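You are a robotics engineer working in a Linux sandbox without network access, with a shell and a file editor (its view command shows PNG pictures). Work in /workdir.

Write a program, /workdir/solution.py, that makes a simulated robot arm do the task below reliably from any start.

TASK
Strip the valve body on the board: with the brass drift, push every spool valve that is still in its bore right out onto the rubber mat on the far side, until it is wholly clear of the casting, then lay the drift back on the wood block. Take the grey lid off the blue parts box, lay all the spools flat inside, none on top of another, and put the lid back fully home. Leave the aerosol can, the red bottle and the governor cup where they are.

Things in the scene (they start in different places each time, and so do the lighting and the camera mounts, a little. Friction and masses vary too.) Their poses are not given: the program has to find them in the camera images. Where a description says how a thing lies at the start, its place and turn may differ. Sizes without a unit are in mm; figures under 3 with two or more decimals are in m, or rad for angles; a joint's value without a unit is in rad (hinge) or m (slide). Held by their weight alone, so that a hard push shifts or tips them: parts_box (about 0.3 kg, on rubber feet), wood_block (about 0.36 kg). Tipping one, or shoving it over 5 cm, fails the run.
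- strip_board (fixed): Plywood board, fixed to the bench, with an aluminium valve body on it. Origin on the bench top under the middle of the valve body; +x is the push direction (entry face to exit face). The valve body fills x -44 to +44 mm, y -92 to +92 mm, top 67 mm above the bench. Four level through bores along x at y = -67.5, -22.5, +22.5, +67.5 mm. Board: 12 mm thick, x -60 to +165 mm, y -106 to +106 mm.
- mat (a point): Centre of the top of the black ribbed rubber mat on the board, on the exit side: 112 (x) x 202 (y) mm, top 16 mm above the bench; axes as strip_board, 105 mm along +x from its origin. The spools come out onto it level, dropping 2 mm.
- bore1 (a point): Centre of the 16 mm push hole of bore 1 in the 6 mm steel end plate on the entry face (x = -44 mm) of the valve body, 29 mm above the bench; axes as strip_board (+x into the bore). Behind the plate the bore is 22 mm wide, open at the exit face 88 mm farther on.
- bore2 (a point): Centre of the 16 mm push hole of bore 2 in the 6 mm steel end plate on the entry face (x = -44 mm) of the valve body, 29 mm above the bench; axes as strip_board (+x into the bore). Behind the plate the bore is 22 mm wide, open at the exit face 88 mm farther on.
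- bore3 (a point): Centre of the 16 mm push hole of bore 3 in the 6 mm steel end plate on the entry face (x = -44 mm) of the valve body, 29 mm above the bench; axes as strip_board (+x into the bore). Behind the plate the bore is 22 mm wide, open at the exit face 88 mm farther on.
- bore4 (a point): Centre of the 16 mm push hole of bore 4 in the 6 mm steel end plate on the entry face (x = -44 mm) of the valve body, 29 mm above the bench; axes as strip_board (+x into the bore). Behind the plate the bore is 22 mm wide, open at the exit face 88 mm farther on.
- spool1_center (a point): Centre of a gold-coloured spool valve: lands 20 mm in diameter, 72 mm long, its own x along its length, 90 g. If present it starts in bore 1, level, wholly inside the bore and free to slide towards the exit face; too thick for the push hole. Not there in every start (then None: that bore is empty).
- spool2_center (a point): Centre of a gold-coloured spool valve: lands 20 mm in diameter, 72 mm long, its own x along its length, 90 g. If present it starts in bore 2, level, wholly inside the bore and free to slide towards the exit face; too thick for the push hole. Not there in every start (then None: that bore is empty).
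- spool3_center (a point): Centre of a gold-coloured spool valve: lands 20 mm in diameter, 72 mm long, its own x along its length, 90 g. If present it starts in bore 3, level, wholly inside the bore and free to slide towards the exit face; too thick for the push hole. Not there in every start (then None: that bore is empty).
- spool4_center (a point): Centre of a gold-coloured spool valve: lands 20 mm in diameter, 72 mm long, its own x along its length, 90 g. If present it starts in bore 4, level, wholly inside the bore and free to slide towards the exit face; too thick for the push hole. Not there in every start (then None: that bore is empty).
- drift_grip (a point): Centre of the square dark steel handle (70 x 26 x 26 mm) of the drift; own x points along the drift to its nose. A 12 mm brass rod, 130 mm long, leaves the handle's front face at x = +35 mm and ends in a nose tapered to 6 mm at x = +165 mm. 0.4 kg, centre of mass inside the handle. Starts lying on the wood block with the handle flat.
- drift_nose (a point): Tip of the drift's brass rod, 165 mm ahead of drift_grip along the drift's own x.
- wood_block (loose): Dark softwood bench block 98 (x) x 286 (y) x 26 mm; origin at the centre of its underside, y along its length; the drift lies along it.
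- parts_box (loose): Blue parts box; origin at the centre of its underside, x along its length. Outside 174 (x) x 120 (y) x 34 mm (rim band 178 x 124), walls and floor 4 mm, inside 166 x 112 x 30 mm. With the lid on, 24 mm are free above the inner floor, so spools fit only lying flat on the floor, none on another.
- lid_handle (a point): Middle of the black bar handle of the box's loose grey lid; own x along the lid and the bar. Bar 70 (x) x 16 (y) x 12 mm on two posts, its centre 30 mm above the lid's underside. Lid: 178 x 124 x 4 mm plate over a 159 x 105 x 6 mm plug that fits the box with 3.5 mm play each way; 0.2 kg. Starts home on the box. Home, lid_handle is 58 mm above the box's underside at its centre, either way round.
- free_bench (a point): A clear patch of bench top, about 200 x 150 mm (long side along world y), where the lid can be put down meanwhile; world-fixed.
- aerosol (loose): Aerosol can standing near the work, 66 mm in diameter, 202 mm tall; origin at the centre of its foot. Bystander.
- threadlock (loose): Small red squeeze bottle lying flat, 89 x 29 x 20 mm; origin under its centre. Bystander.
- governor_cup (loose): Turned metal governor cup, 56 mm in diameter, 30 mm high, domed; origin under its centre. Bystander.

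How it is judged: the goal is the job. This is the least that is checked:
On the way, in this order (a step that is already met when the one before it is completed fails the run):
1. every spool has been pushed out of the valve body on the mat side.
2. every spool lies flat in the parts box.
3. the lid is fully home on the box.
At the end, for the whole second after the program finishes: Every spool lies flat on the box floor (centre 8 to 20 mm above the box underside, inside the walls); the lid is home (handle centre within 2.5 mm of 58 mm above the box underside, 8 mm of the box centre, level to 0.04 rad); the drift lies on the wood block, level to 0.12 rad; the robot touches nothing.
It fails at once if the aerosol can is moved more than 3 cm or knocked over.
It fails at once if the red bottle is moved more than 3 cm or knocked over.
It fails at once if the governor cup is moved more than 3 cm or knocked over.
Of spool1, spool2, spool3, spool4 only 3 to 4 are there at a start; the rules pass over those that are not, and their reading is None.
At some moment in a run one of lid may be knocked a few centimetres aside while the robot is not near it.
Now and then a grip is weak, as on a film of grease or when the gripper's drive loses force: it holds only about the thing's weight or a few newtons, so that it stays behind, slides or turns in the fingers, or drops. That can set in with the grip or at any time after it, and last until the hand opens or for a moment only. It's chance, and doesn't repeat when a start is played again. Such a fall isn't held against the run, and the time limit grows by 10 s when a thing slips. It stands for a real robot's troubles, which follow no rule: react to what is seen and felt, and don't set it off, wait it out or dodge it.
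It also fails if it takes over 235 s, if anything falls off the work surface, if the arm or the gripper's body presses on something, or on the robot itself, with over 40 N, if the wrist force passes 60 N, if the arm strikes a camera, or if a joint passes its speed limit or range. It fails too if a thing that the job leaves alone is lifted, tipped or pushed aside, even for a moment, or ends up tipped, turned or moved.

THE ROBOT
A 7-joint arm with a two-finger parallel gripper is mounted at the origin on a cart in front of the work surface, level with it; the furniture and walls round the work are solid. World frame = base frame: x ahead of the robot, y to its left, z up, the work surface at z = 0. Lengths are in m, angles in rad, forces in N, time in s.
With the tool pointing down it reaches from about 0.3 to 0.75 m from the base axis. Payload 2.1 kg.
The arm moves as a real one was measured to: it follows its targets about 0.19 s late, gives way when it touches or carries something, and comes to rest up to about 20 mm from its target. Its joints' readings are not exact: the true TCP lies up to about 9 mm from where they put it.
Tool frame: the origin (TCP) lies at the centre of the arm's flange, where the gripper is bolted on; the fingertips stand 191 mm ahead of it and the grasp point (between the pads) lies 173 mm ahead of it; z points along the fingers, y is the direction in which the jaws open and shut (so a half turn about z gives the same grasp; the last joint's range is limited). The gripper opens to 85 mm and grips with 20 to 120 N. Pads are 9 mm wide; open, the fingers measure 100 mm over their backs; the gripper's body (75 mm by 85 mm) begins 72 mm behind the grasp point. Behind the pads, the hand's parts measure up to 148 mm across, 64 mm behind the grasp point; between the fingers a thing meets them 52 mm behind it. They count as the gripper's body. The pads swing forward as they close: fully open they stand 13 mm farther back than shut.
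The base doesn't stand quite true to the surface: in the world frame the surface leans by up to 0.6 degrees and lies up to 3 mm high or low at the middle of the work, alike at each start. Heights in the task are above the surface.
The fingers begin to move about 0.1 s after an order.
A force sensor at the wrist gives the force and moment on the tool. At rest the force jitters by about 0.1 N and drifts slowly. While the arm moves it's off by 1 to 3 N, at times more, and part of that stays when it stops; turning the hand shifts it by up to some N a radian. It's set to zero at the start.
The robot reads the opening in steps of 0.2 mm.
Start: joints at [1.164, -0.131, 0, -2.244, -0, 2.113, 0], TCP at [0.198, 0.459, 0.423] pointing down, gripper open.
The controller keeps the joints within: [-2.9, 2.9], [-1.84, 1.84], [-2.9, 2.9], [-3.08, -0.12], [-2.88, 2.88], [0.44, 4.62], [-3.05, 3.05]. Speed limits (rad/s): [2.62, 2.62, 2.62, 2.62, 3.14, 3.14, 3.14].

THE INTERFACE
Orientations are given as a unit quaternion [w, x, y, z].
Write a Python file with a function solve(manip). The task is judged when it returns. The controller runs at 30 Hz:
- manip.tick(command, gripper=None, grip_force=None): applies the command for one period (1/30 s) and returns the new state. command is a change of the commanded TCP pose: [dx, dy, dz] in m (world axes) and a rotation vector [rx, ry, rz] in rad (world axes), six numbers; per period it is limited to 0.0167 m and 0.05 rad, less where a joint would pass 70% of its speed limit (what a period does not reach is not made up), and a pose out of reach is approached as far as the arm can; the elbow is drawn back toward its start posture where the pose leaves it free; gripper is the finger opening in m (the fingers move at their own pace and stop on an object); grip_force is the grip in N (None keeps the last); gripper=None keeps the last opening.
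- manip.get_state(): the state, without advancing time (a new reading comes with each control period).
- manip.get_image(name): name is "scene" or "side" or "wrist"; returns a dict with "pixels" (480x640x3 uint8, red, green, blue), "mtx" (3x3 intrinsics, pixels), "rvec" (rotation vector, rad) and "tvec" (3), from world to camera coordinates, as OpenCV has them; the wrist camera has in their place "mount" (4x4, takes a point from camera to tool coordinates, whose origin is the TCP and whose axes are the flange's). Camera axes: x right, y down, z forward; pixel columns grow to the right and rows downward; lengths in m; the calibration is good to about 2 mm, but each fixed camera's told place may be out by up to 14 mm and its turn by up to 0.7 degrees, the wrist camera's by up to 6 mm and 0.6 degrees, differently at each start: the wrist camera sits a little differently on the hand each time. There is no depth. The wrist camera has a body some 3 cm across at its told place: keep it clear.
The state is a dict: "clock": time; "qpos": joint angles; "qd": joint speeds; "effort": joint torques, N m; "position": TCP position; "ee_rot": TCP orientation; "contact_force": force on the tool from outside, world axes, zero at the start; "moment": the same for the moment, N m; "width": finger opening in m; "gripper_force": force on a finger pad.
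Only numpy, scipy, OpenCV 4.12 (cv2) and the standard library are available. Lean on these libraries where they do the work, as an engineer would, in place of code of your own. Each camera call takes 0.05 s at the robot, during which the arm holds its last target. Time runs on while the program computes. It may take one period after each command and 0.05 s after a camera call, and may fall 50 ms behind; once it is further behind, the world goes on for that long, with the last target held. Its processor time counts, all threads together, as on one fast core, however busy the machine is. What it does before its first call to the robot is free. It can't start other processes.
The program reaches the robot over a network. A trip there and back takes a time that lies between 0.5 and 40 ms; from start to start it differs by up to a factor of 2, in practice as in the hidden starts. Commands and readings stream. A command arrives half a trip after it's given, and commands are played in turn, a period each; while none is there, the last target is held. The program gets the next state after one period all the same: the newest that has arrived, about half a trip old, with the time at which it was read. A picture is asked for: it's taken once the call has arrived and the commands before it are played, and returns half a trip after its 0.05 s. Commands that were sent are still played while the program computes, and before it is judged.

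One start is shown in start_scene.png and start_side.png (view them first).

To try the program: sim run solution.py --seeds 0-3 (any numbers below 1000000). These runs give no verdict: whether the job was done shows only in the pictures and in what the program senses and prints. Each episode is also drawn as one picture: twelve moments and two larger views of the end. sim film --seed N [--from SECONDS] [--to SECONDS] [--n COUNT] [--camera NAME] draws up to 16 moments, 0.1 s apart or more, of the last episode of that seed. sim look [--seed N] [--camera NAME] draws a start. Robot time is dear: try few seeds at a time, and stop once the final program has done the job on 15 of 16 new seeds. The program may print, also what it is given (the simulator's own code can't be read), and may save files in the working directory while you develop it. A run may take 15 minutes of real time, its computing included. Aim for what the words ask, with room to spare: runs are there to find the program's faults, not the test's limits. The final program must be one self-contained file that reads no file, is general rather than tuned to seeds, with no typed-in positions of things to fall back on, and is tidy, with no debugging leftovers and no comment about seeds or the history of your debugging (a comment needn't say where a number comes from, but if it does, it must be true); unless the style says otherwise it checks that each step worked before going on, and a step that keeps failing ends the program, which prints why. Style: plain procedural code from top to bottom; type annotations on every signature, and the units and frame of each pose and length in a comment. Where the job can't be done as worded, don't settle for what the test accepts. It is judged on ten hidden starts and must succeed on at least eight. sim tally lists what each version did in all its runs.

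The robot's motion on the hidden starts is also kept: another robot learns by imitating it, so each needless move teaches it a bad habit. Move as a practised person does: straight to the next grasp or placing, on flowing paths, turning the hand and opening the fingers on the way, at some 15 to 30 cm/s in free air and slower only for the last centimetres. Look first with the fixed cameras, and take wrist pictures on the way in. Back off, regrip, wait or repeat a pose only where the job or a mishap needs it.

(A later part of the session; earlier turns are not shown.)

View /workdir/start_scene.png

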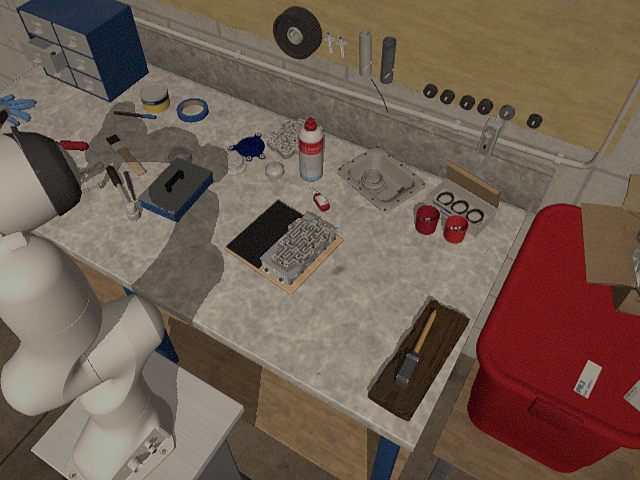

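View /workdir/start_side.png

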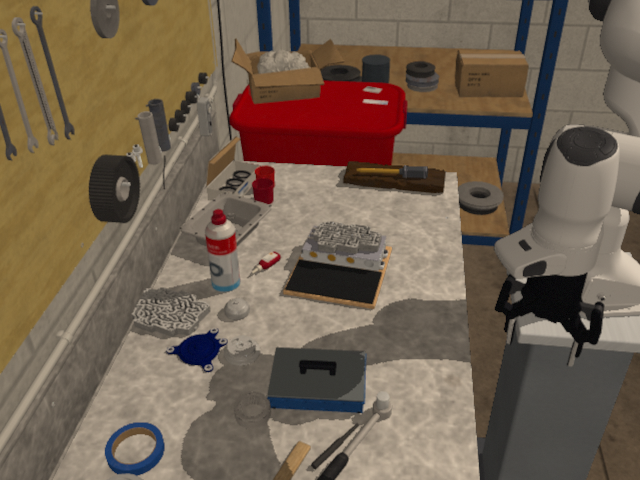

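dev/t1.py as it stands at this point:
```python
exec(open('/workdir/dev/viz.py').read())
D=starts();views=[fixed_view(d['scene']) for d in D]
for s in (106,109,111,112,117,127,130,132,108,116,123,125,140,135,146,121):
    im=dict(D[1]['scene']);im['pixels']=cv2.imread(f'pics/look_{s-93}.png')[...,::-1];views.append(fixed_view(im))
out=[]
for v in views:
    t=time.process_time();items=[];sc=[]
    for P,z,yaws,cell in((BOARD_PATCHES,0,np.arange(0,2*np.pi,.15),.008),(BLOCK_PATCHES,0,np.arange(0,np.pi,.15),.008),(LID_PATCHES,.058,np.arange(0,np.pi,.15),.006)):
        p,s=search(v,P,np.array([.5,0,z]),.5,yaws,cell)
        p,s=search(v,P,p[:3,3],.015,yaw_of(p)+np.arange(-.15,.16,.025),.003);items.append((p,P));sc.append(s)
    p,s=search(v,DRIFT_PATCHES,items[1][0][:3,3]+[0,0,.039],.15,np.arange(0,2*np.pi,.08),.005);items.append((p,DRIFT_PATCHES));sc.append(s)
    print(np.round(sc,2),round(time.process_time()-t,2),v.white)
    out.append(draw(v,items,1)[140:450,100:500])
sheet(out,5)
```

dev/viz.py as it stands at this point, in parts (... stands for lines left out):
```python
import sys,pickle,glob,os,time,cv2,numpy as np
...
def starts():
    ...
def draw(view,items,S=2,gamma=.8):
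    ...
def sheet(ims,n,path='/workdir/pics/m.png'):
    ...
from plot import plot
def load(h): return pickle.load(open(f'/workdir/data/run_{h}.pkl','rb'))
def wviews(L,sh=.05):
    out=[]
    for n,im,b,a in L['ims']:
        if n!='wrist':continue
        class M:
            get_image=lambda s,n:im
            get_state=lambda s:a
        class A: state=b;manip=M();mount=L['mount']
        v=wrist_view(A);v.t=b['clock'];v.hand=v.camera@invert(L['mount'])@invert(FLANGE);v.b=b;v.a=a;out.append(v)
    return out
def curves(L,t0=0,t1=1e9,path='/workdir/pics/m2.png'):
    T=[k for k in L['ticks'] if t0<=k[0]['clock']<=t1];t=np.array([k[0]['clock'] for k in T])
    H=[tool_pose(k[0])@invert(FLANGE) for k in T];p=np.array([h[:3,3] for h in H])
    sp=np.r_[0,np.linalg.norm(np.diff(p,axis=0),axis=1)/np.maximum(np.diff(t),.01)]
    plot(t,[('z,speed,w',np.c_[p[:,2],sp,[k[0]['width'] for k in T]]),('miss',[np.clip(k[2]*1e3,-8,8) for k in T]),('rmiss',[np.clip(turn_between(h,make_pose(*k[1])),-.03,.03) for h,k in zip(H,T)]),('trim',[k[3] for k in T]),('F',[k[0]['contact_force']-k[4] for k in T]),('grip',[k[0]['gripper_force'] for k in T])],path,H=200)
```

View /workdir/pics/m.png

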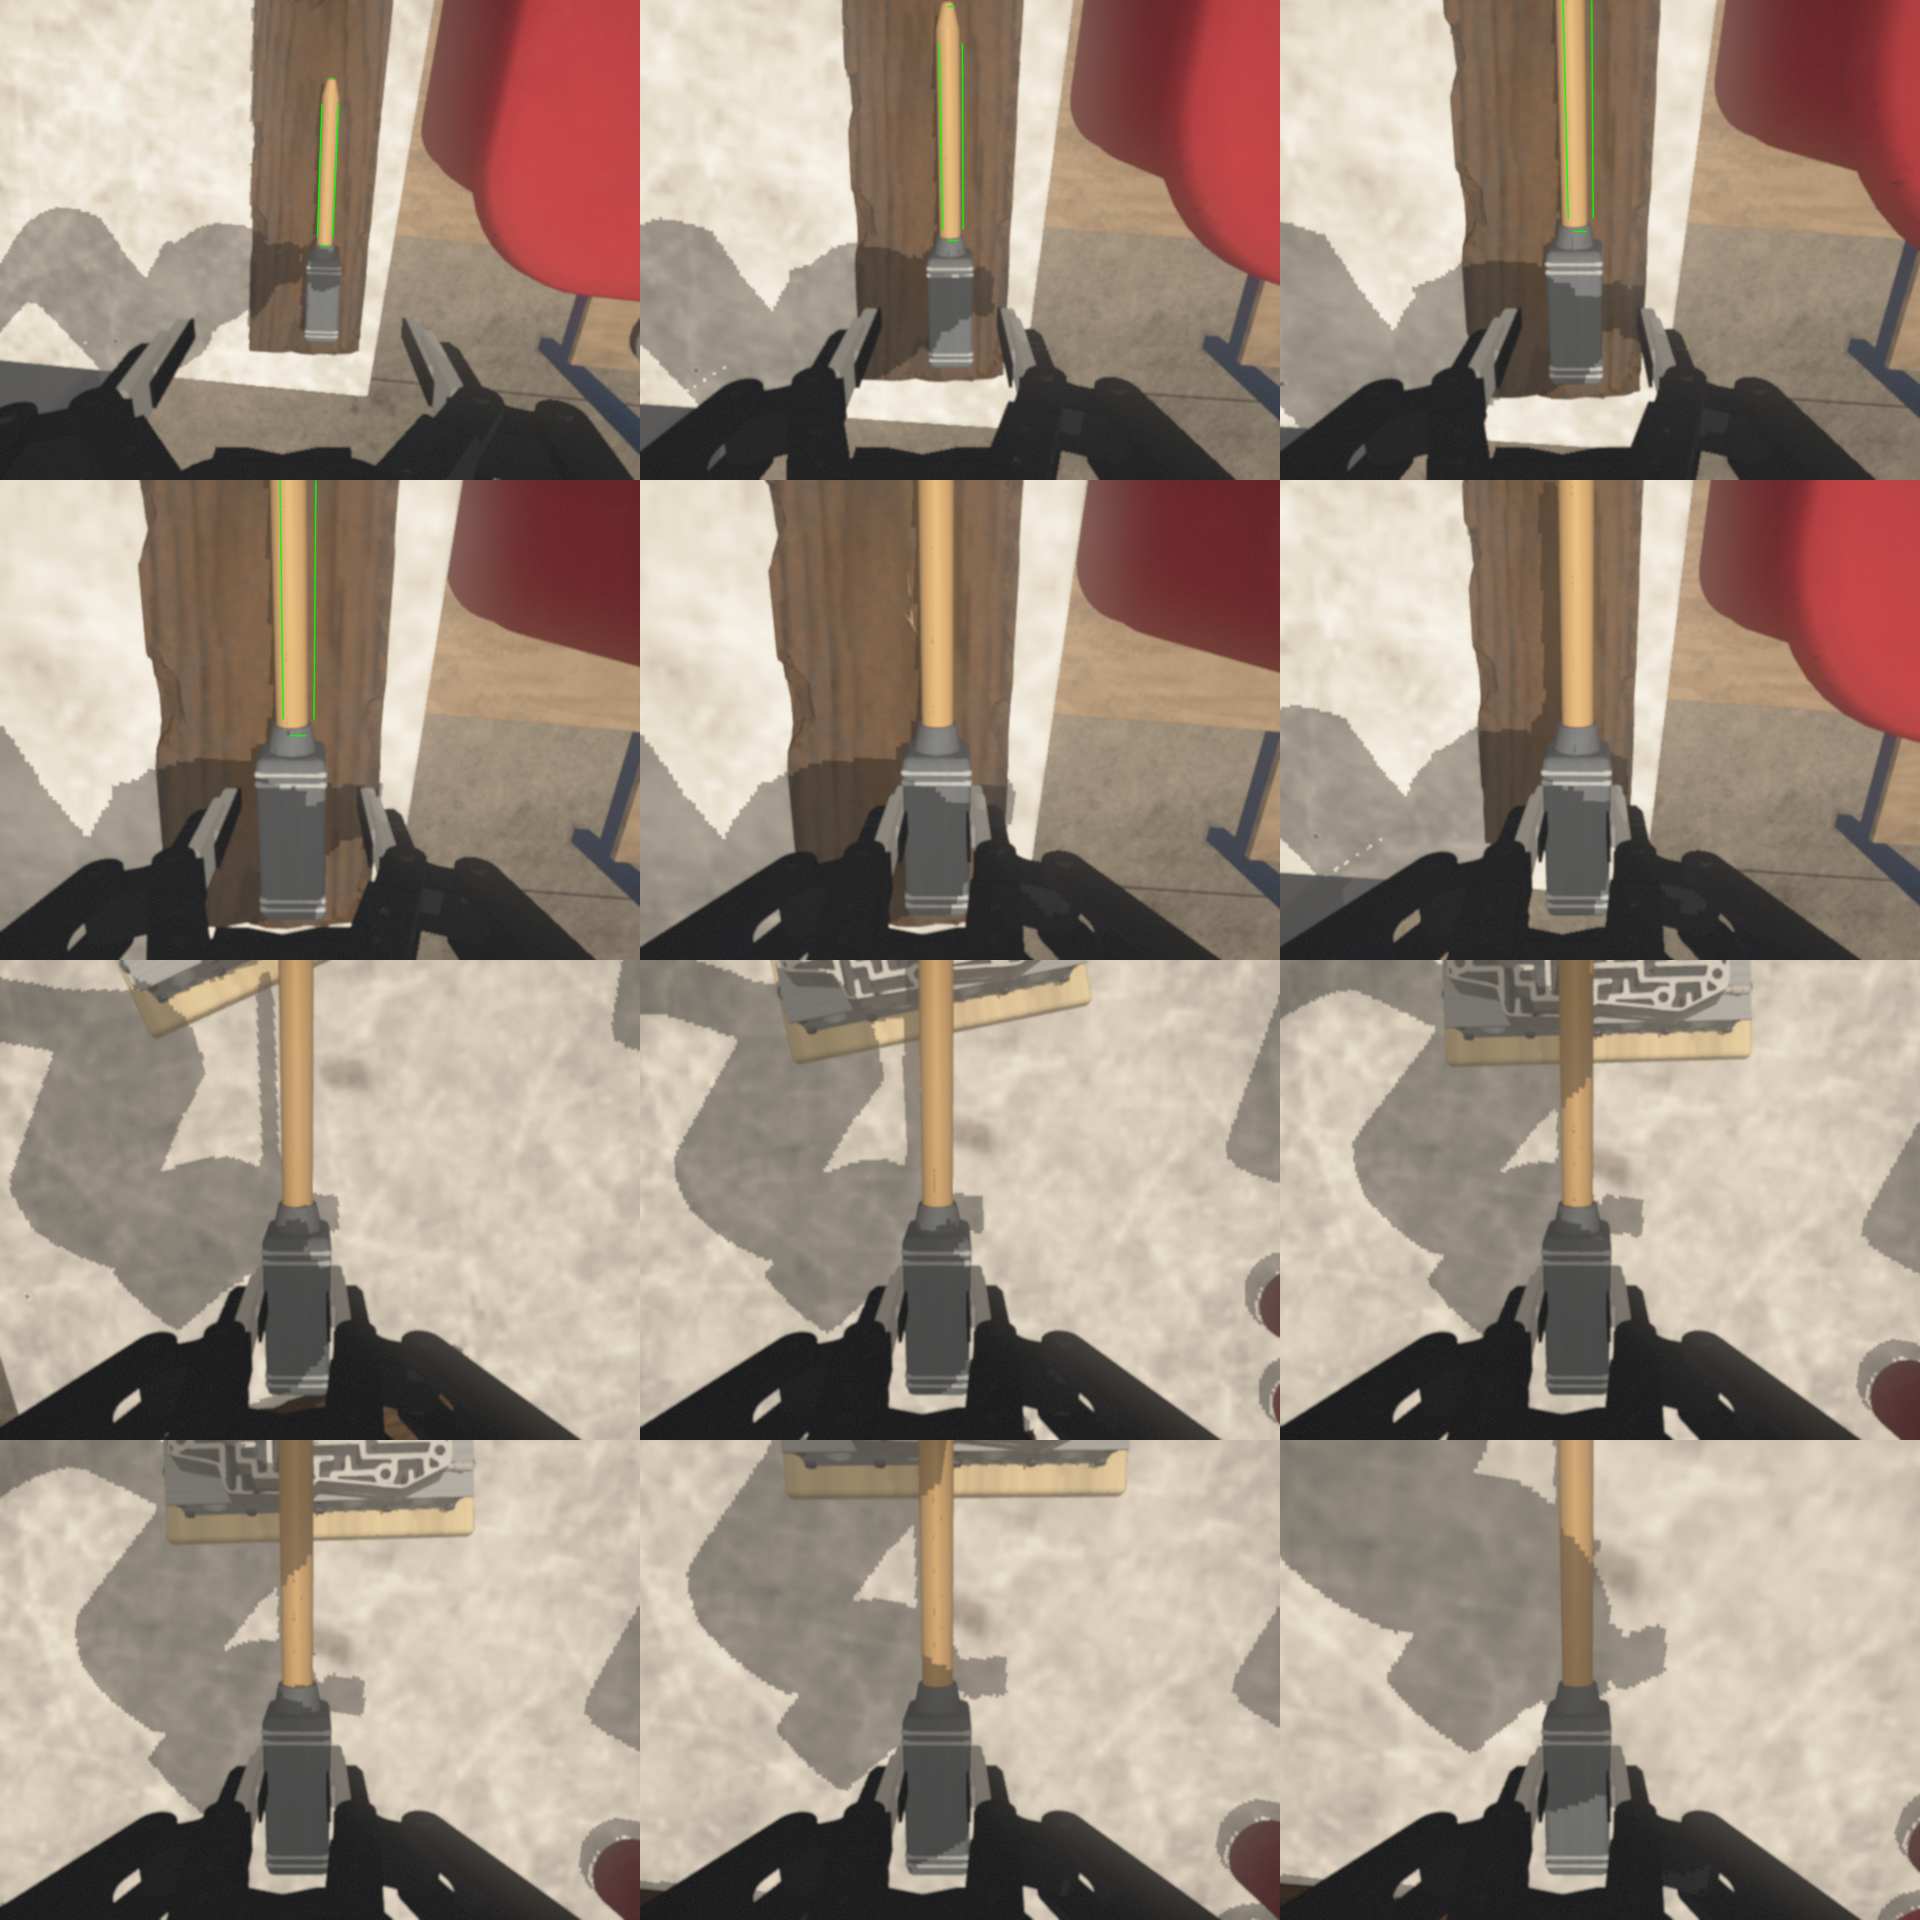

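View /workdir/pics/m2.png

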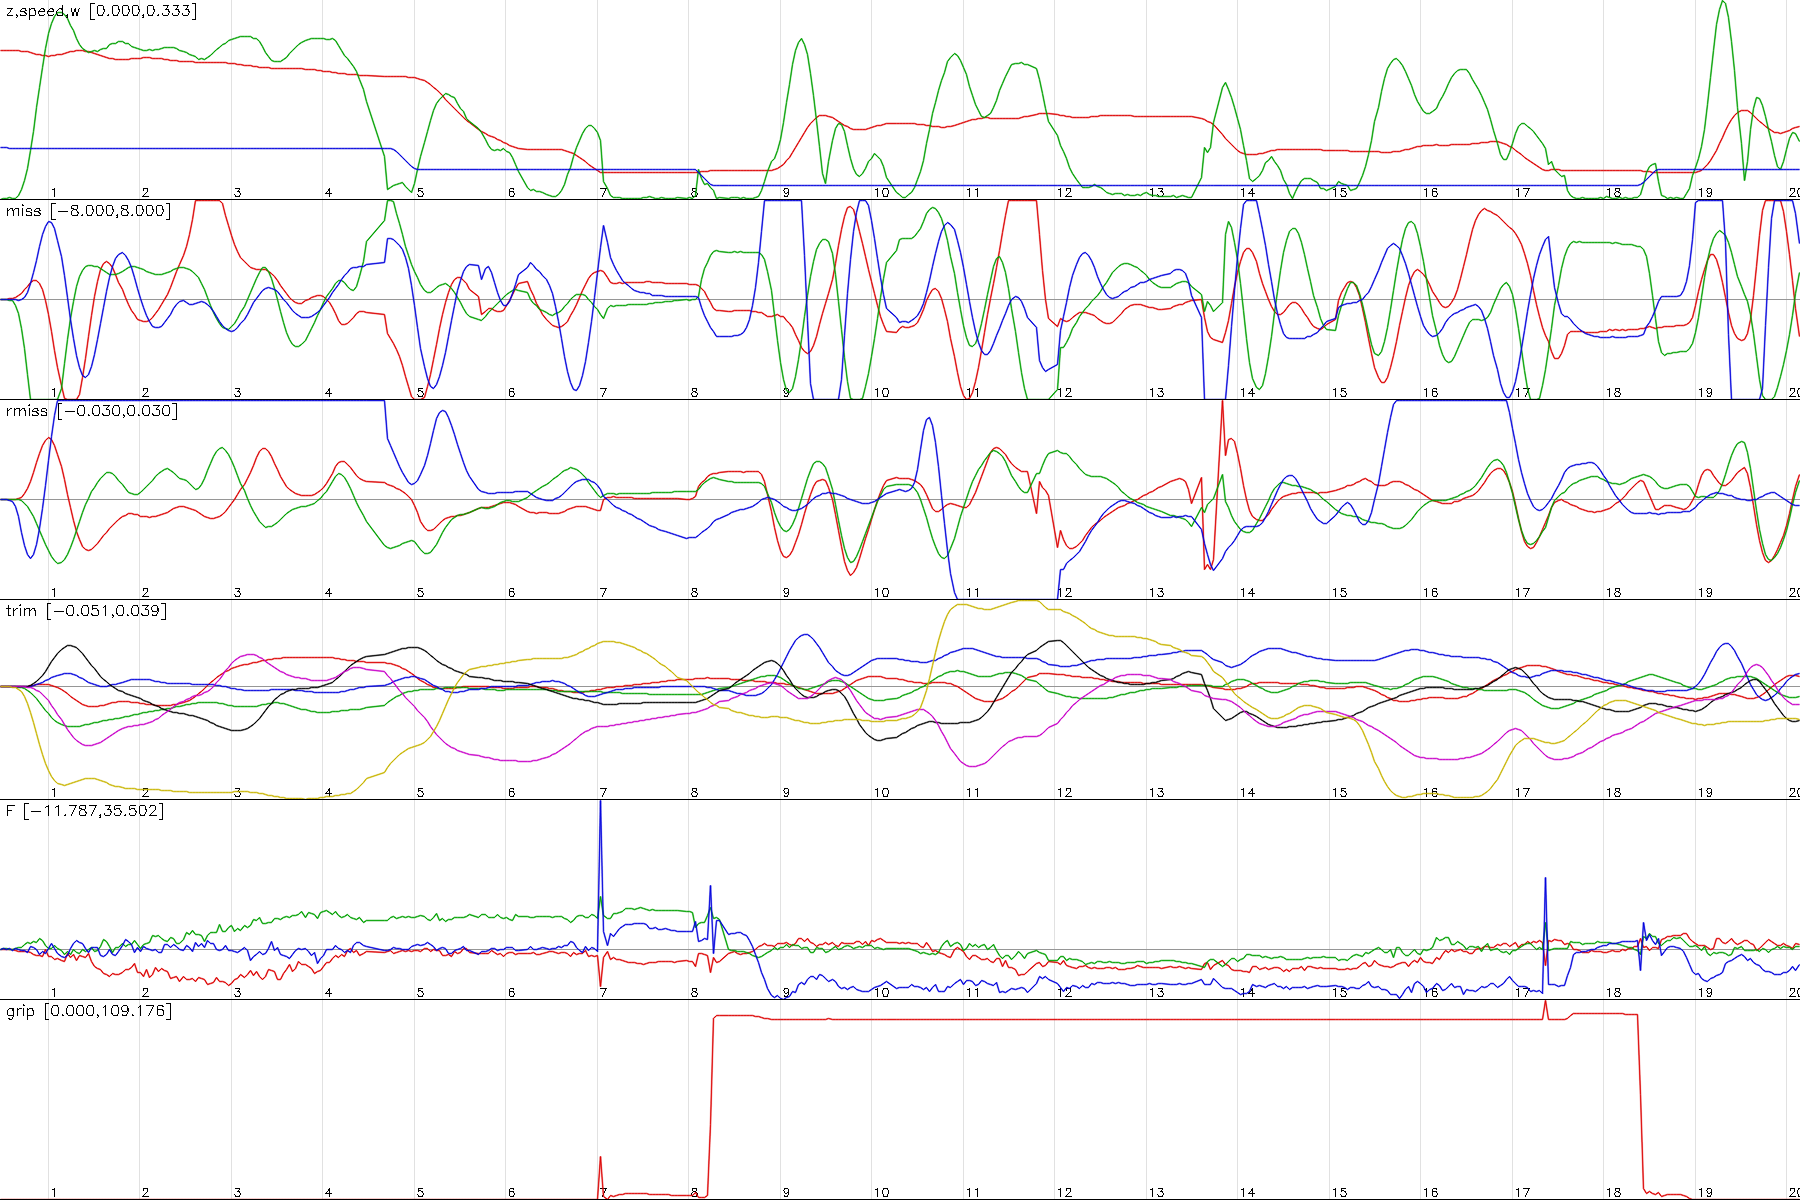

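```bash
cd /workdir; cat > dev/ident.py <<'E'
import numpy as np, pickle
from scipy.spatial.transform import Rotation as Ro
def solve(manip):
    log=[];ims=[]
    s=manip.get_state()
    P=s['position'].copy();R=Ro.from_quat(s['ee_rot'],scalar_first=True)
    def tick(d,g=None):
        s=manip.tick(d,g); log.append((s,P.copy(),R.as_quat()))
    def pic(n='wrist'):
        b=manip.get_state();im=manip.get_image(n);ims.append((n,im,b,manip.get_state()))
    def go(gp,yaw,T,g=None,hold=0.6,p=True,mid=False,pitch=0):
        nonlocal P,R
        R1=Ro.from_euler('ZY',[np.radians(yaw),pitch+np.pi])
        P1=np.array(gp)-R1.apply([0,0,.173])
        P0,R0=P.copy(),R; rv=(R1*R0.inv()).as_rotvec(); n=int(T*30)
        for i in range(1,n+1):
            u=i/n;u=(1-np.cos(np.pi*u))/2
            Pn=P0+(P1-P0)*u;Rn=Ro.from_rotvec(rv*u)*R0
            d=np.r_[Pn-P,(Rn*R.inv()).as_rotvec()];P,R=Pn,Rn;tick(d,g)
            if mid and i==int(n*.8):pic()
        for i in range(int(hold*30)):tick(np.zeros(6))
        if p: pic()
    pic('scene');pic('side');pic()
    go([.46,.27,.17],-170,1.6)
    go([.46,.27,.10],-170,.6,mid=True)
    go([.50,.10,.18],-260,1.8)
    go([.50,.03,.14],-260,.6,mid=True)
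    go([.56,.03,.14],-260,.6,mid=True)
    go([.50,.03,.20],-260,.6,mid=True)
    go([.53,-.07,.18],-260,.7,mid=True)
    go([.54,-.17,.14],-260,.7,pitch=-.25)
    go([.55,-.25,.05],-260,.9,pitch=.1,p=False,g=0.0)
    go([.535,-.15,.04],-260,1.4,pitch=.08,p=False,hold=.2)
    go([.55,-.25,.05],-260,.8,pitch=.1,p=False,hold=.2)
    go([.50,-.26,.05],-260,.5,pitch=.1,p=False)
    go([.50,-.26,.0],-260,2.5,p=True)
    go([.42,-.45,.2],-354,2,g=.085)
    go([.39,-.45,.13],-354,.7,mid=True)
    go([.44,-.42,.13],-340,.6,mid=True)
    go([.385,-.45,.07],-354,.7)
    pickle.dump((log,ims),open('data/id1.pkl','wb'))
E
sim run dev/ident.py --seeds 1
cat > dev/idfit.py <<'E'
exec(open('/workdir/dev/viz.py').read())
DH=[(0,.333,0),(0,0,-1),(0,.316,1),(.0825,0,1),(-.0825,.384,-1),(0,0,1),(.088,0,1)]
def jac(q):
    T=np.eye(4);Z=[];O=[]
    for (a,d,al),t in zip(DH,q):
        T=T@make_pose(a,roll=al*np.pi/2)@make_pose(z=d,yaw=t);Z.append(T[:3,2]);O.append(T[:3,3])
    p=apply(T,[0,0,.107]);Z=np.array(Z);return np.vstack([np.cross(Z,p-np.array(O)).T,Z.T]),p
S=[]
for f in('ex0','id1'):
    log,_=pickle.load(open(f'/workdir/data/{f}.pkl','rb'))
    t=np.array([l[0]['clock'] for l in log]);q=np.array([l[0]['qpos'] for l in log]);qd=np.array([l[0]['qd'] for l in log])
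    p=np.array([l[0]['position'] for l in log]);P=np.array([l[1] for l in log])
    r=Rotation.from_quat([l[0]['ee_rot'] for l in log],scalar_first=True);R=Rotation.from_quat([l[2] for l in log])
    J=np.array([jac(x)[0] for x in q]);print(jac(q[100])[1]-p[100])
    S.append(dict(t=t,q=q,qd=qd,p=p,P=P,r=r,R=R,J=J,F=np.array([l[0]['contact_force'] for l in log]),eff=np.array([l[0]['effort'] for l in log])))
E
cat > dev/t3.py <<'E'
exec(open('/workdir/dev/idfit.py').read())
from scipy.spatial.transform import Slerp
def build(delay,kind,vs):
    X=[];Y=[]
    for s in S:
        t=s['t'];tt=np.clip(t-delay,t[0],t[-1])
        # zero-order gaps: target of sample i is reached at t[i]
        P=np.c_[[np.interp(tt,t,s['P'][:,k]) for k in range(3)]].T;R=Slerp(t,s['R'])(tt)
        e=np.c_[P-s['p'],(R*s['r'].inv()).as_rotvec()];J=s['J'];qd=s['qd'];qdd=np.gradient(qd,t,axis=0)
        if kind=='diag':G=J
        else:
            K=np.einsum('nia,i,nib->nab',J,np.array(kind),J)+np.diag([40,30,50,25,35,25,10]);G=J@np.linalg.inv(K)
        v=np.einsum('nij,nj->ni',J,qd);a=np.gradient(v,t,axis=0)
        m=np.array([1,1,1,0,0,0])
        f=np.concatenate([G*np.tanh(qd/vs)[:,None],G*qd[:,None],G*qdd[:,None],G]+[(u*w)[...,None] for u in(v,a) for w in(m,1-m)],2)
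        ok=(abs(qd).max(1)>.05)&(s['F'][:,2]<3)
        W=np.array([1,1,1,.25,.25,.25]);X.append((f*W[:,None])[ok]);Y.append((e*W)[ok])
    return np.concatenate(X),np.concatenate(Y)
for kind in('diag',[400]*3+[15]*3,[750]*3+[15]*3,[200]*3+[8]*3):
  for delay in(0,.033,.066,.1):
   for vs in(.003,.02):
    X,Y=build(delay,kind,vs);A=X.reshape(-1,X.shape[2]);c=np.linalg.lstsq(A,Y.ravel(),rcond=None)[0]
    print(kind,delay,vs,(Y-X@c).std(0)*1e3)
    if delay==.066 and vs==.02:print(c[:28].reshape(4,7),c[28:])
E
python3 dev/t3.py
```

```text
seed 1: ran (29.5 s)
  peaks (forces smoothed over 0.04 s; joint_speed as a share of its limit): {'wrist_N': 16.94, 'joint_speed': 0.34}
seed 1 drawn, picture: /workdir/pics/film_11_1.png
1 run
[0. 0. 0.]
[0. 0. 0.]
diag 0 0.003 [3.9713 3.3241 3.5013 2.0763 2.2773 2.1351]
diag 0 0.02 [4.0627 3.3725 3.4269 2.1366 2.3558 2.3392]
diag 0.033 0.003 [3.7194 2.9959 3.1408 1.9888 2.1448 1.9496]
diag 0.033 0.02 [3.8077 3.0439 3.069  2.0541 2.2224 2.1684]
diag 0.066 0.003 [3.5365 2.8168 2.9162 1.9335 2.0445 1.8504]
diag 0.066 0.02 [3.6192 2.8623 2.8464 2.0016 2.1198 2.0746]
[[ 0.0018  0.0064  0.0016  0.0055  0.0148  0.0132  0.0228]
 [ 0.0201  0.0442 -0.0048  0.0536  0.0297  0.0561  0.0325]
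 [ 0.0027  0.0048  0.0012  0.0018 -0.0031 -0.0006 -0.0011]
 [-0.023  -0.0053  0.0242  0.0026  0.0026 -0.0043 -0.0007]] [0.1189 0.1125 0.0102 0.0051]
diag 0.1 0.003 [3.4166 2.7543 2.8216 1.9029 1.9735 1.8157]
diag 0.1 0.02 [3.4905 2.7957 2.7543 1.9718 2.0451 2.0369]
[400, 400, 400, 15, 15, 15] 0 0.003 [2.2664 2.064  2.7555 1.8637 1.8027 2.0526]
[400, 400, 400, 15, 15, 15] 0 0.02 [2.456  2.2819 2.838  2.0117 1.8955 2.2788]
[400, 400, 400, 15, 15, 15] 0.033 0.003 [1.9203 1.6115 2.2874 1.768  1.6809 1.8662]
[400, 400, 400, 15, 15, 15] 0.033 0.02 [2.1183 1.8599 2.3786 1.9167 1.7768 2.1084]
[400, 400, 400, 15, 15, 15] 0.066 0.003 [1.6973 1.3741 1.9813 1.7144 1.6087 1.772 ]
[400, 400, 400, 15, 15, 15] 0.066 0.02 [1.8951 1.6362 2.076  1.8598 1.7044 2.0193]
[[ 1.0476  1.4588  0.8933  1.1002  1.0812  0.8062  0.5942]
 [ 1.3514  2.3884  1.0476  2.128  -1.103  -0.6466  0.1431]
 [ 0.4631  0.7605  0.0017 -0.0595 -0.1252 -0.1251 -0.0309]
 [-1.077  -1.0323  1.2646  0.7176  0.1429  0.0433 -0.0116]] [0.1131 0.1375 0.0115 0.0055]
[400, 400, 400, 15, 15, 15] 0.1 0.003 [1.6086 1.3443 1.8591 1.6914 1.5789 1.7466]
[400, 400, 400, 15, 15, 15] 0.1 0.02 [1.7924 1.5909 1.9484 1.8307 1.6707 1.9891]
[750, 750, 750, 15, 15, 15] 0 0.003 [2.2668 2.1423 2.8028 1.909  1.7938 2.0304]
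[750, 750, 750, 15, 15, 15] 0 0.02 [2.4602 2.3431 2.8802 2.0486 1.8614 2.2632]
[750, 750, 750, 15, 15, 15] 0.033 0.003 [1.9089 1.6968 2.3255 1.8141 1.6915 1.8443]
[750, 750, 750, 15, 15, 15] 0.033 0.02 [2.1117 1.9247 2.4118 1.9552 1.7616 2.093 ]
[750, 750, 750, 15, 15, 15] 0.066 0.003 [1.6782 1.4615 2.0065 1.7619 1.6378 1.7504]
[750, 750, 750, 15, 15, 15] 0.066 0.02 [1.8816 1.7022 2.0973 1.9011 1.7074 2.0038]
[[ 1.4435  2.098   1.1811  1.4475  1.0156  0.7833  0.5894]
 [-0.0783  2.0064 -5.9491  2.4577 -1.0465 -1.1081  0.1071]
 [ 0.599   1.088   0.1846 -0.1411 -0.1361 -0.1485 -0.0354]
 [-0.85   -1.6508  1.1685  1.2192  0.1541  0.1711 -0.0069]] [0.1259 0.1397 0.0118 0.0057]
[750, 750, 750, 15, 15, 15] 0.1 0.003 [1.5868 1.427  1.8689 1.7403 1.6238 1.7249]
[750, 750, 750, 15, 15, 15] 0.1 0.02 [1.7764 1.6557 1.956  1.8752 1.6902 1.9733]
[200, 200, 200, 8, 8, 8] 0 0.003 [2.262  2.0875 2.7969 1.8537 1.8962 2.0384]
[200, 200, 200, 8, 8, 8] 0 0.02 [2.4499 2.3046 2.8414 1.9842 1.9818 2.2617]
[200, 200, 200, 8, 8, 8] 0.033 0.003 [1.9336 1.6371 2.3384 1.7538 1.7743 1.8518]
[200, 200, 200, 8, 8, 8] 0.033 0.02 [2.1306 1.8838 2.3891 1.8862 1.8621 2.0915]
[200, 200, 200, 8, 8, 8] 0.066 0.003 [1.7247 1.3998 2.0407 1.6941 1.6967 1.7576]
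[200, 200, 200, 8, 8, 8] 0.066 0.02 [1.9222 1.6591 2.0935 1.8247 1.7839 2.0025]
[[ 0.7122  1.0496  0.6288  0.8062  0.9427  0.6951  0.4368]
 [ 3.1428  3.0144  4.5841  2.5274 -0.0743  0.225   0.3931]
 [ 0.3708  0.5515  0.0932  0.0305 -0.1155 -0.0833 -0.0236]
 [-1.079  -0.6319  1.2698  0.387   0.1019 -0.0369 -0.0122]] [0.0926 0.1214 0.0107 0.0053]
[200, 200, 200, 8, 8, 8] 0.1 0.003 [1.6441 1.3657 1.922  1.6648 1.6576 1.7327]
[200, 200, 200, 8, 8, 8] 0.1 0.02 [1.8286 1.6089 1.9709 1.7904 1.7414 1.973 ]
```

```bash
cd /workdir; cat > dev/plant.py <<'E'
MS=[4.97,.647,3.229,3.588,1.226,1.667,.736,1.15]
CM=np.array([(0.0039,0.0021,-0.0476),(-0.0031,-0.0287,0.0035),(0.0275,0.0393,-0.0665),(-0.0532,0.1044,0.0275),(-0.012,0.041,-0.0384),(0.060,-0.0141,-0.0105),(0.0105,-0.0043,0.0616),(0,0,.165)])
IN=[.01,.015,.025,.025,.025,.004,.005,.003]
_A=[make_pose(a,roll=al*np.pi/2)@make_pose(z=d) for a,d,al in DH]
def kin(q,mass=True):
    T=np.eye(4);Ts=[]
    for A,t in zip(_A,q):
        c,s=np.cos(t),np.sin(t);T=T@A@np.array([[c,-s,0,0],[s,c,0,0],[0,0,1,0],[0,0,0,1]]);Ts.append(T)
    Z=np.array([t[:3,2] for t in Ts]);O=np.array([t[:3,3] for t in Ts]);F=T.copy();F[:3,3]+=.107*T[:3,2]
    J=np.vstack([np.cross(Z,F[:3,3]-O).T,Z.T])
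    if not mass:return F,J
    M=np.zeros((7,7))
    for i in range(8):
        k=min(i,6);m=(np.arange(7)<=k);Jv=np.cross(Z,apply(Ts[k],CM[i])-O).T*m;Jw=Z.T*m;M+=MS[i]*Jv.T@Jv+IN[i]*Jw.T@Jw
    return F,J,M
Q0=np.array([1.164,-0.131,0,-2.244,0,2.113,0])
def ik(qt,T,ng):
    for k in range(2):
        F,J=kin(qt,False);Jp=np.linalg.pinv(J);d=Jp@np.r_[T[:3,3]-F[:3,3],turn_between(F,T)]
        if k==0:d+=(np.eye(7)-Jp@J)@(Q0-qt)*ng
        qt=qt+d
    return qt
KQ=np.array([40,30,50,25,35,25,10.]);KD=np.array([4,6,5,5,3,2,1.])
def mats(J,M,x):
    K=J.T@(np.array([400*x[0]]*3+[15*x[1]]*3)[:,None]*J)+np.diag(KQ*x[2]);D=J.T@(np.array([37*x[3]]*3+[2*x[4]]*3)[:,None]*J)+np.diag(KD*x[5])
    return K,D,M+np.eye(7)*x[6]
def sub(q,v,qt,K,D,M,f,h,vs,ext=0):
    vn=v
    for _ in range(3): vn=np.linalg.solve(M+h*D+h*np.diag(f/np.sqrt(vn*vn+vs*vs)),M@v+h*(K@(qt-q)+ext))
    return q+h*vn,vn
E
cat > dev/t4.py <<'E'
exec(open('/workdir/dev/idfit.py').read());exec(open('/workdir/dev/plant.py').read())
for s in S:
    s['JM']=[kin(q)[1:] for q in s['q']];s['T']=[]
    for P,R in zip(s['P'],s['R']):
        T=np.eye(4);T[:3,:3]=R.as_matrix();T[:3,3]=P;s['T'].append(T)
def targets(s,ng):
    qt=s['q'][0];o=[]
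    for T in s['T']: qt=ik(qt,T,ng);o.append(qt)
    return np.array(o)
best=None
for ng in(0,.003,.01,.02,.05,.1):
    e=np.mean([np.abs(targets(s,ng)[:-6]-s['q'][6:]).mean() for s in S]);print(ng,e)
    if best is None or e<best[0]:best=(e,ng)
for s in S:s['qt']=targets(s,best[1])
def sim(x):
    out=[]
    for s in S:
        t=s['t'];q=s['q'][0];v=q*0;Q=[q]
        tt=np.concatenate([np.linspace(a,b,5)[1:] for a,b in zip(t[:-1],t[1:])])-x[7]
        tk=np.c_[t-1/30+1e-5,t].ravel();QT=np.c_[[np.interp(tt,np.maximum.accumulate(tk),np.c_[np.r_[s['qt'][0,k],s['qt'][:-1,k]],s['qt'][:,k]].ravel()) for k in range(7)]].T
        for i in range(1,len(t)):
            K,D,M=mats(*s['JM'][i],x);h=(t[i]-t[i-1])/4
            for k in range(4):q,v=sub(q,v,QT[4*i-4+k],K,D,M,x[9:16],h,x[8])
            Q.append(q)
        e=np.einsum('nij,nj->ni',s['J'],np.array(Q)-s['q'])*[1,1,1,.25,.25,.25]
        out.append(e[~((s['t']>20.5)&(s['t']<24))])
    return np.concatenate(out)*1e3
x=np.array([1,1,1,1,1,1,.1,.06,.005,1.05,1.45,.9,1.1,1.08,.8,.6]);print(sim(x).std(0))
r=least_squares(lambda y:np.r_[sim(x*np.exp(y)).ravel(),y*5],np.zeros(16),max_nfev=12,diff_step=None,loss='soft_l1')
x=x*np.exp(r.x);print(x,sim(x).std(0));pickle.dump((x,best[1]),open('data/plant.pkl','wb'))
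E
export OPENBLAS_NUM_THREADS=1; time python3 dev/t4.py
```

```bash
cd /workdir; python3 - <<'E'
exec(open('/workdir/dev/viz.py').read())
_,ims=pickle.load(open('data/id1.pkl','rb'));L=dict(ims=ims,mount=calibrate_mount(ims[2][1]));V=wviews(L)
print(len(V));sheet([draw(v,[],1) for i,v in enumerate(V) if i in(1,3,4,6,10,12,14,15,16,17,19,22)],3)
L=load('1915e0');V=wviews(L)
cv2.imwrite('pics/m2.png',np.hstack([draw(V[5],[],4)[800:1850,950:1450],draw(V[9],[],4)[800:1850,950:1450],draw(V[2],[],4)[0:1050,1000:1500]]))
E
```

View /workdir/pics/m.png

View /workdir/pics/m2.png

```text
[0. 0. 0.]
[0. 0. 0.]
0 0.22608253806555909
0.003 0.22258114750202218
0.01 0.21830372963446432
0.02 0.21612641450508407
0.05 0.2145805339365387
0.1 0.21406651299305418
[ 7.208   4.6801 34.0336 18.404  11.6504  4.1951]
[ 0.1571 11.9932 14.1678  0.0287 11.4904 12.815   0.0898  0.1042  0.0128  7.4063 12.5733  3.3013  4.5833 19.9123 10.6515  7.3652] [ 6.2155  3.9752 32.7631 17.3806 11.5578  4.0442]

real	1m27.047s
user	1m26.847s
sys	0m0.169s
```

```text
21
```

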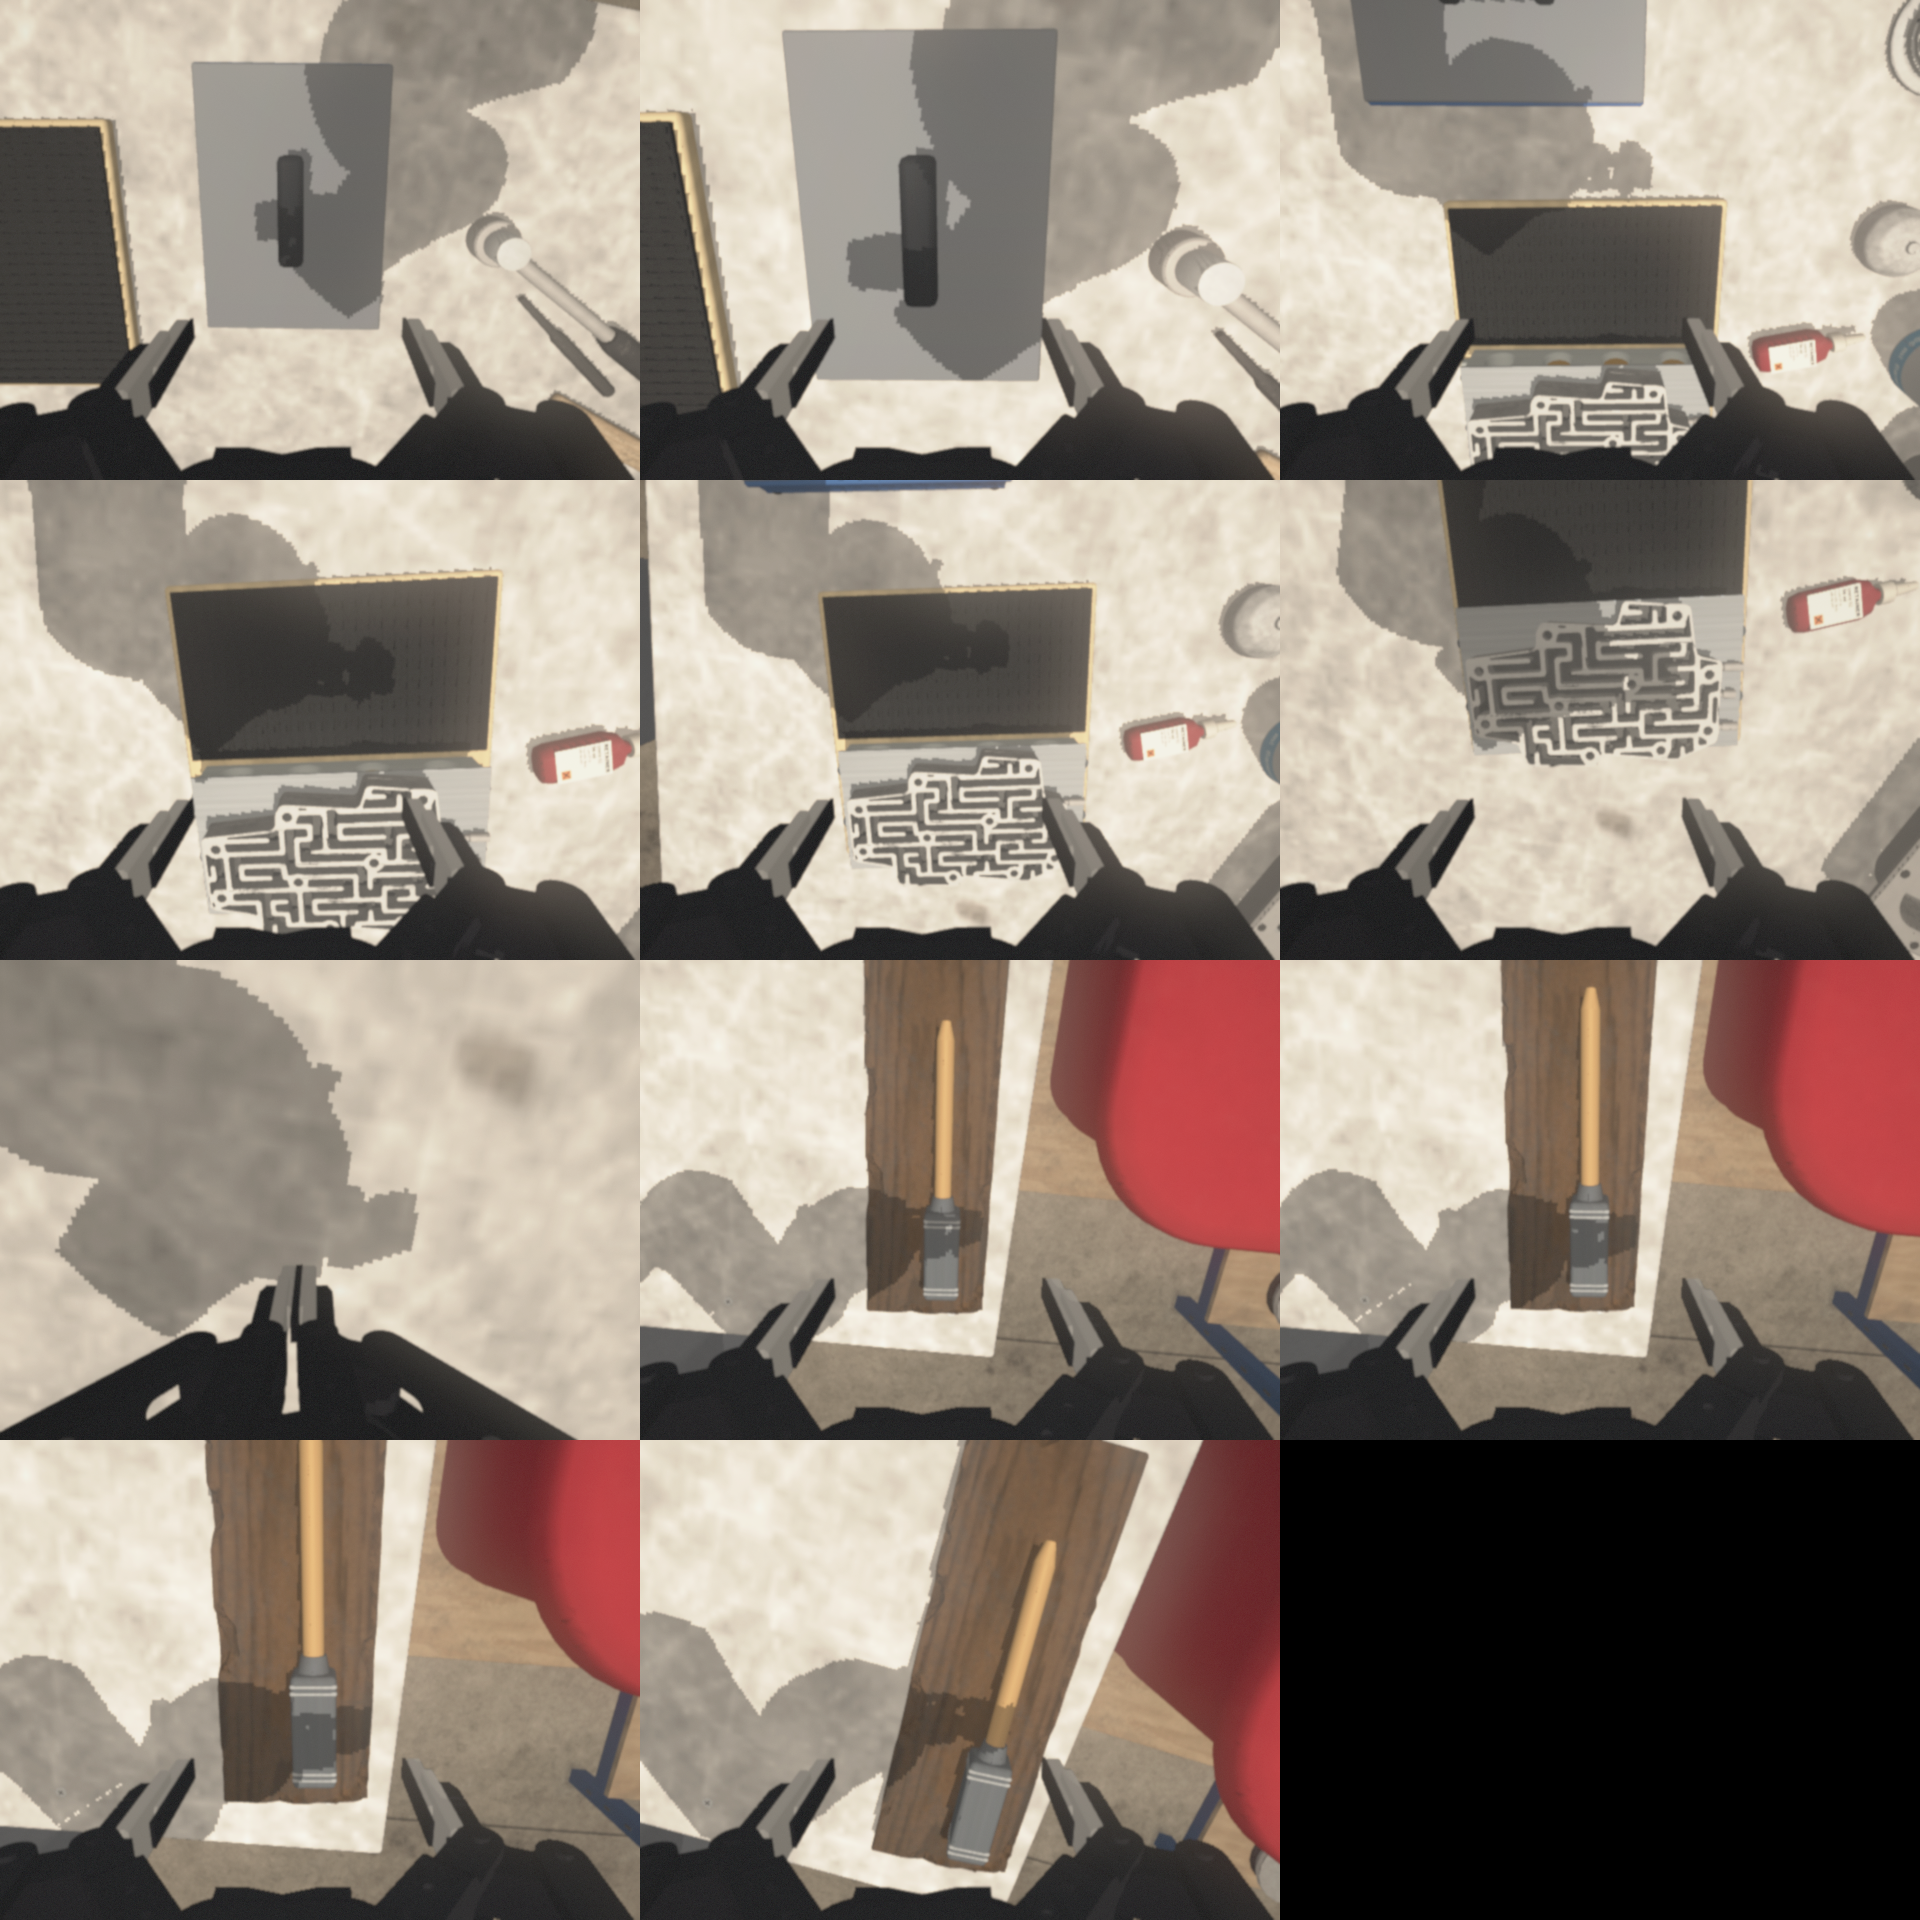

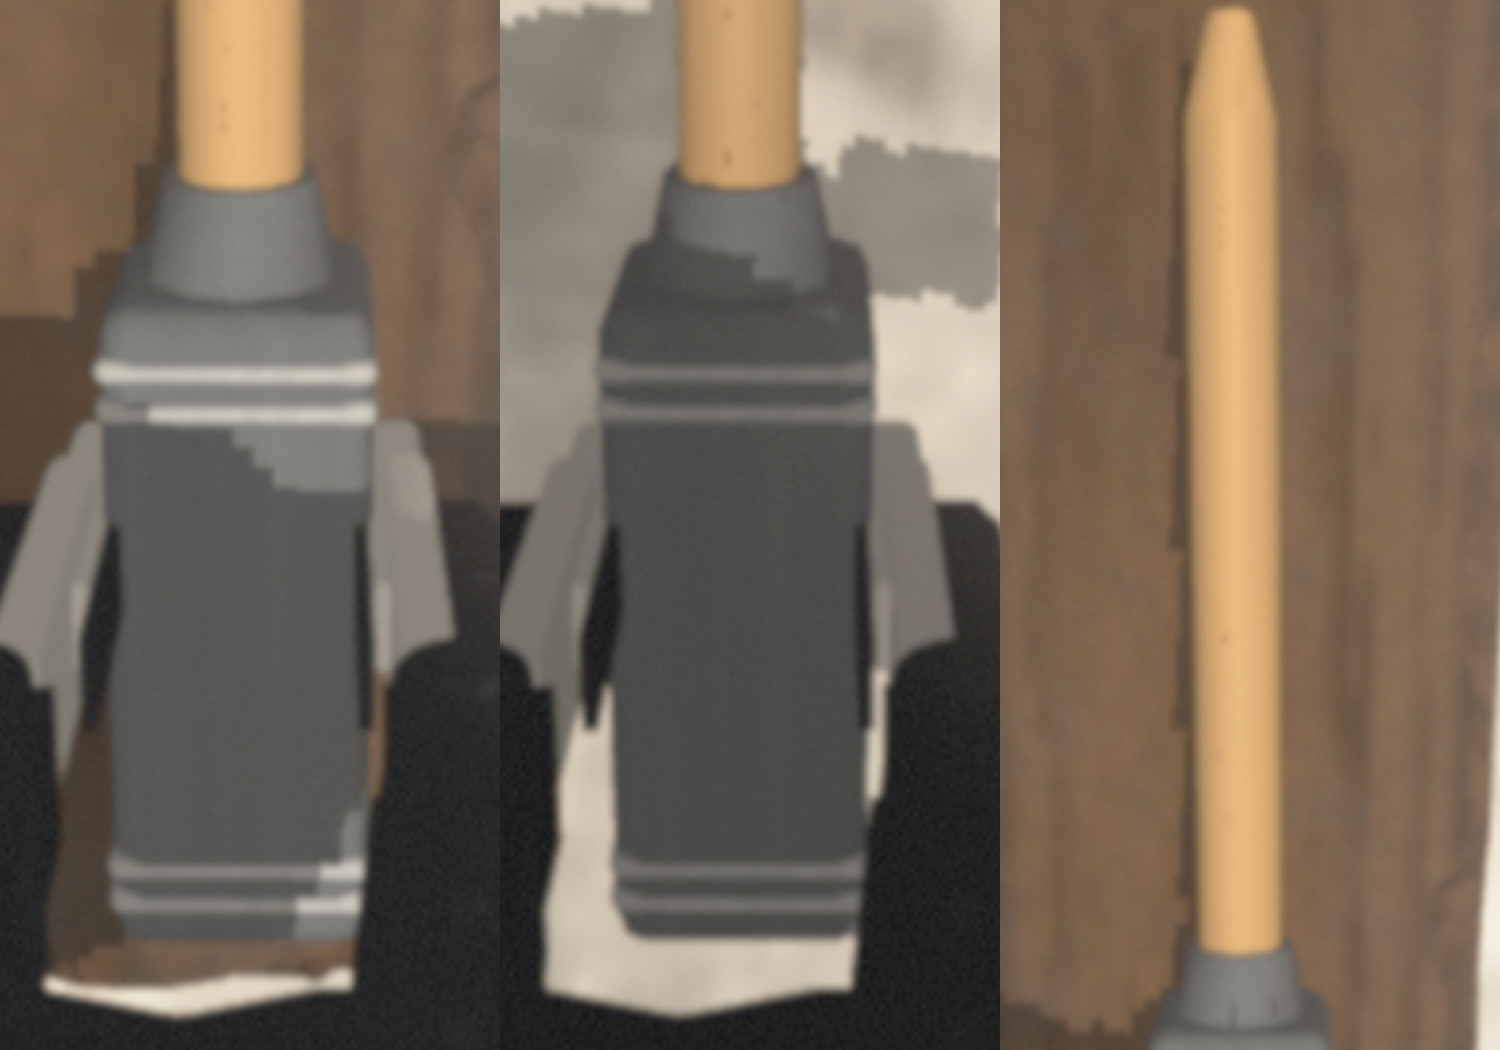

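```bash
cd /workdir; export OPENBLAS_NUM_THREADS=1; sed -i 's/(Q0-qt)\*ng/((Q0-qt)*NW)*ng/; s/^KQ=/NW=np.array([0,0,1,0,0,0,0.])\nKQ=/' dev/plant.py; python3 - <<'E'
s=open('dev/t4.py').read()
exec(s[:s.index('best=None')])
for w in([0,0,1,0,0,0,0],[0,1,1,1,1,1,0],[0,0,1,0,1,0,0],[0,1,1,1,0,0,0]):
  NW=np.array(w)
  for ng in(.01,.02,.04,.08,.16): print(w,ng,[np.abs(targets(s,ng)[:-6]-s['q'][6:]).mean().round(3) for s in S])
E
```

```text
[0. 0. 0.]
[0. 0. 0.]
[0, 0, 1, 0, 0, 0, 0] 0.01 [np.float64(0.076), np.float64(0.059)]
[0, 0, 1, 0, 0, 0, 0] 0.02 [np.float64(0.036), np.float64(0.018)]
[0, 0, 1, 0, 0, 0, 0] 0.04 [np.float64(0.028), np.float64(0.032)]
[0, 0, 1, 0, 0, 0, 0] 0.08 [np.float64(0.036), np.float64(0.045)]
[0, 0, 1, 0, 0, 0, 0] 0.16 [np.float64(0.043), np.float64(0.051)]
[0, 1, 1, 1, 1, 1, 0] 0.01 [np.float64(0.054), np.float64(0.047)]
[0, 1, 1, 1, 1, 1, 0] 0.02 [np.float64(0.015), np.float64(0.016)]
[0, 1, 1, 1, 1, 1, 0] 0.04 [np.float64(0.039), np.float64(0.033)]
[0, 1, 1, 1, 1, 1, 0] 0.08 [np.float64(0.057), np.float64(0.043)]
[0, 1, 1, 1, 1, 1, 0] 0.16 [np.float64(0.067), np.float64(0.049)]
[0, 0, 1, 0, 1, 0, 0] 0.01 [np.float64(0.057), np.float64(0.051)]
[0, 0, 1, 0, 1, 0, 0] 0.02 [np.float64(0.016), np.float64(0.016)]
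[0, 0, 1, 0, 1, 0, 0] 0.04 [np.float64(0.042), np.float64(0.031)]
[0, 0, 1, 0, 1, 0, 0] 0.08 [np.float64(0.062), np.float64(0.042)]
[0, 0, 1, 0, 1, 0, 0] 0.16 [np.float64(0.074), np.float64(0.047)]
[0, 1, 1, 1, 0, 0, 0] 0.01 [np.float64(0.071), np.float64(0.052)]
[0, 1, 1, 1, 0, 0, 0] 0.02 [np.float64(0.031), np.float64(0.017)]
[0, 1, 1, 1, 0, 0, 0] 0.04 [np.float64(0.027), np.float64(0.034)]
[0, 1, 1, 1, 0, 0, 0] 0.08 [np.float64(0.036), np.float64(0.045)]
[0, 1, 1, 1, 0, 0, 0] 0.16 [np.float64(0.043), np.float64(0.052)]
```

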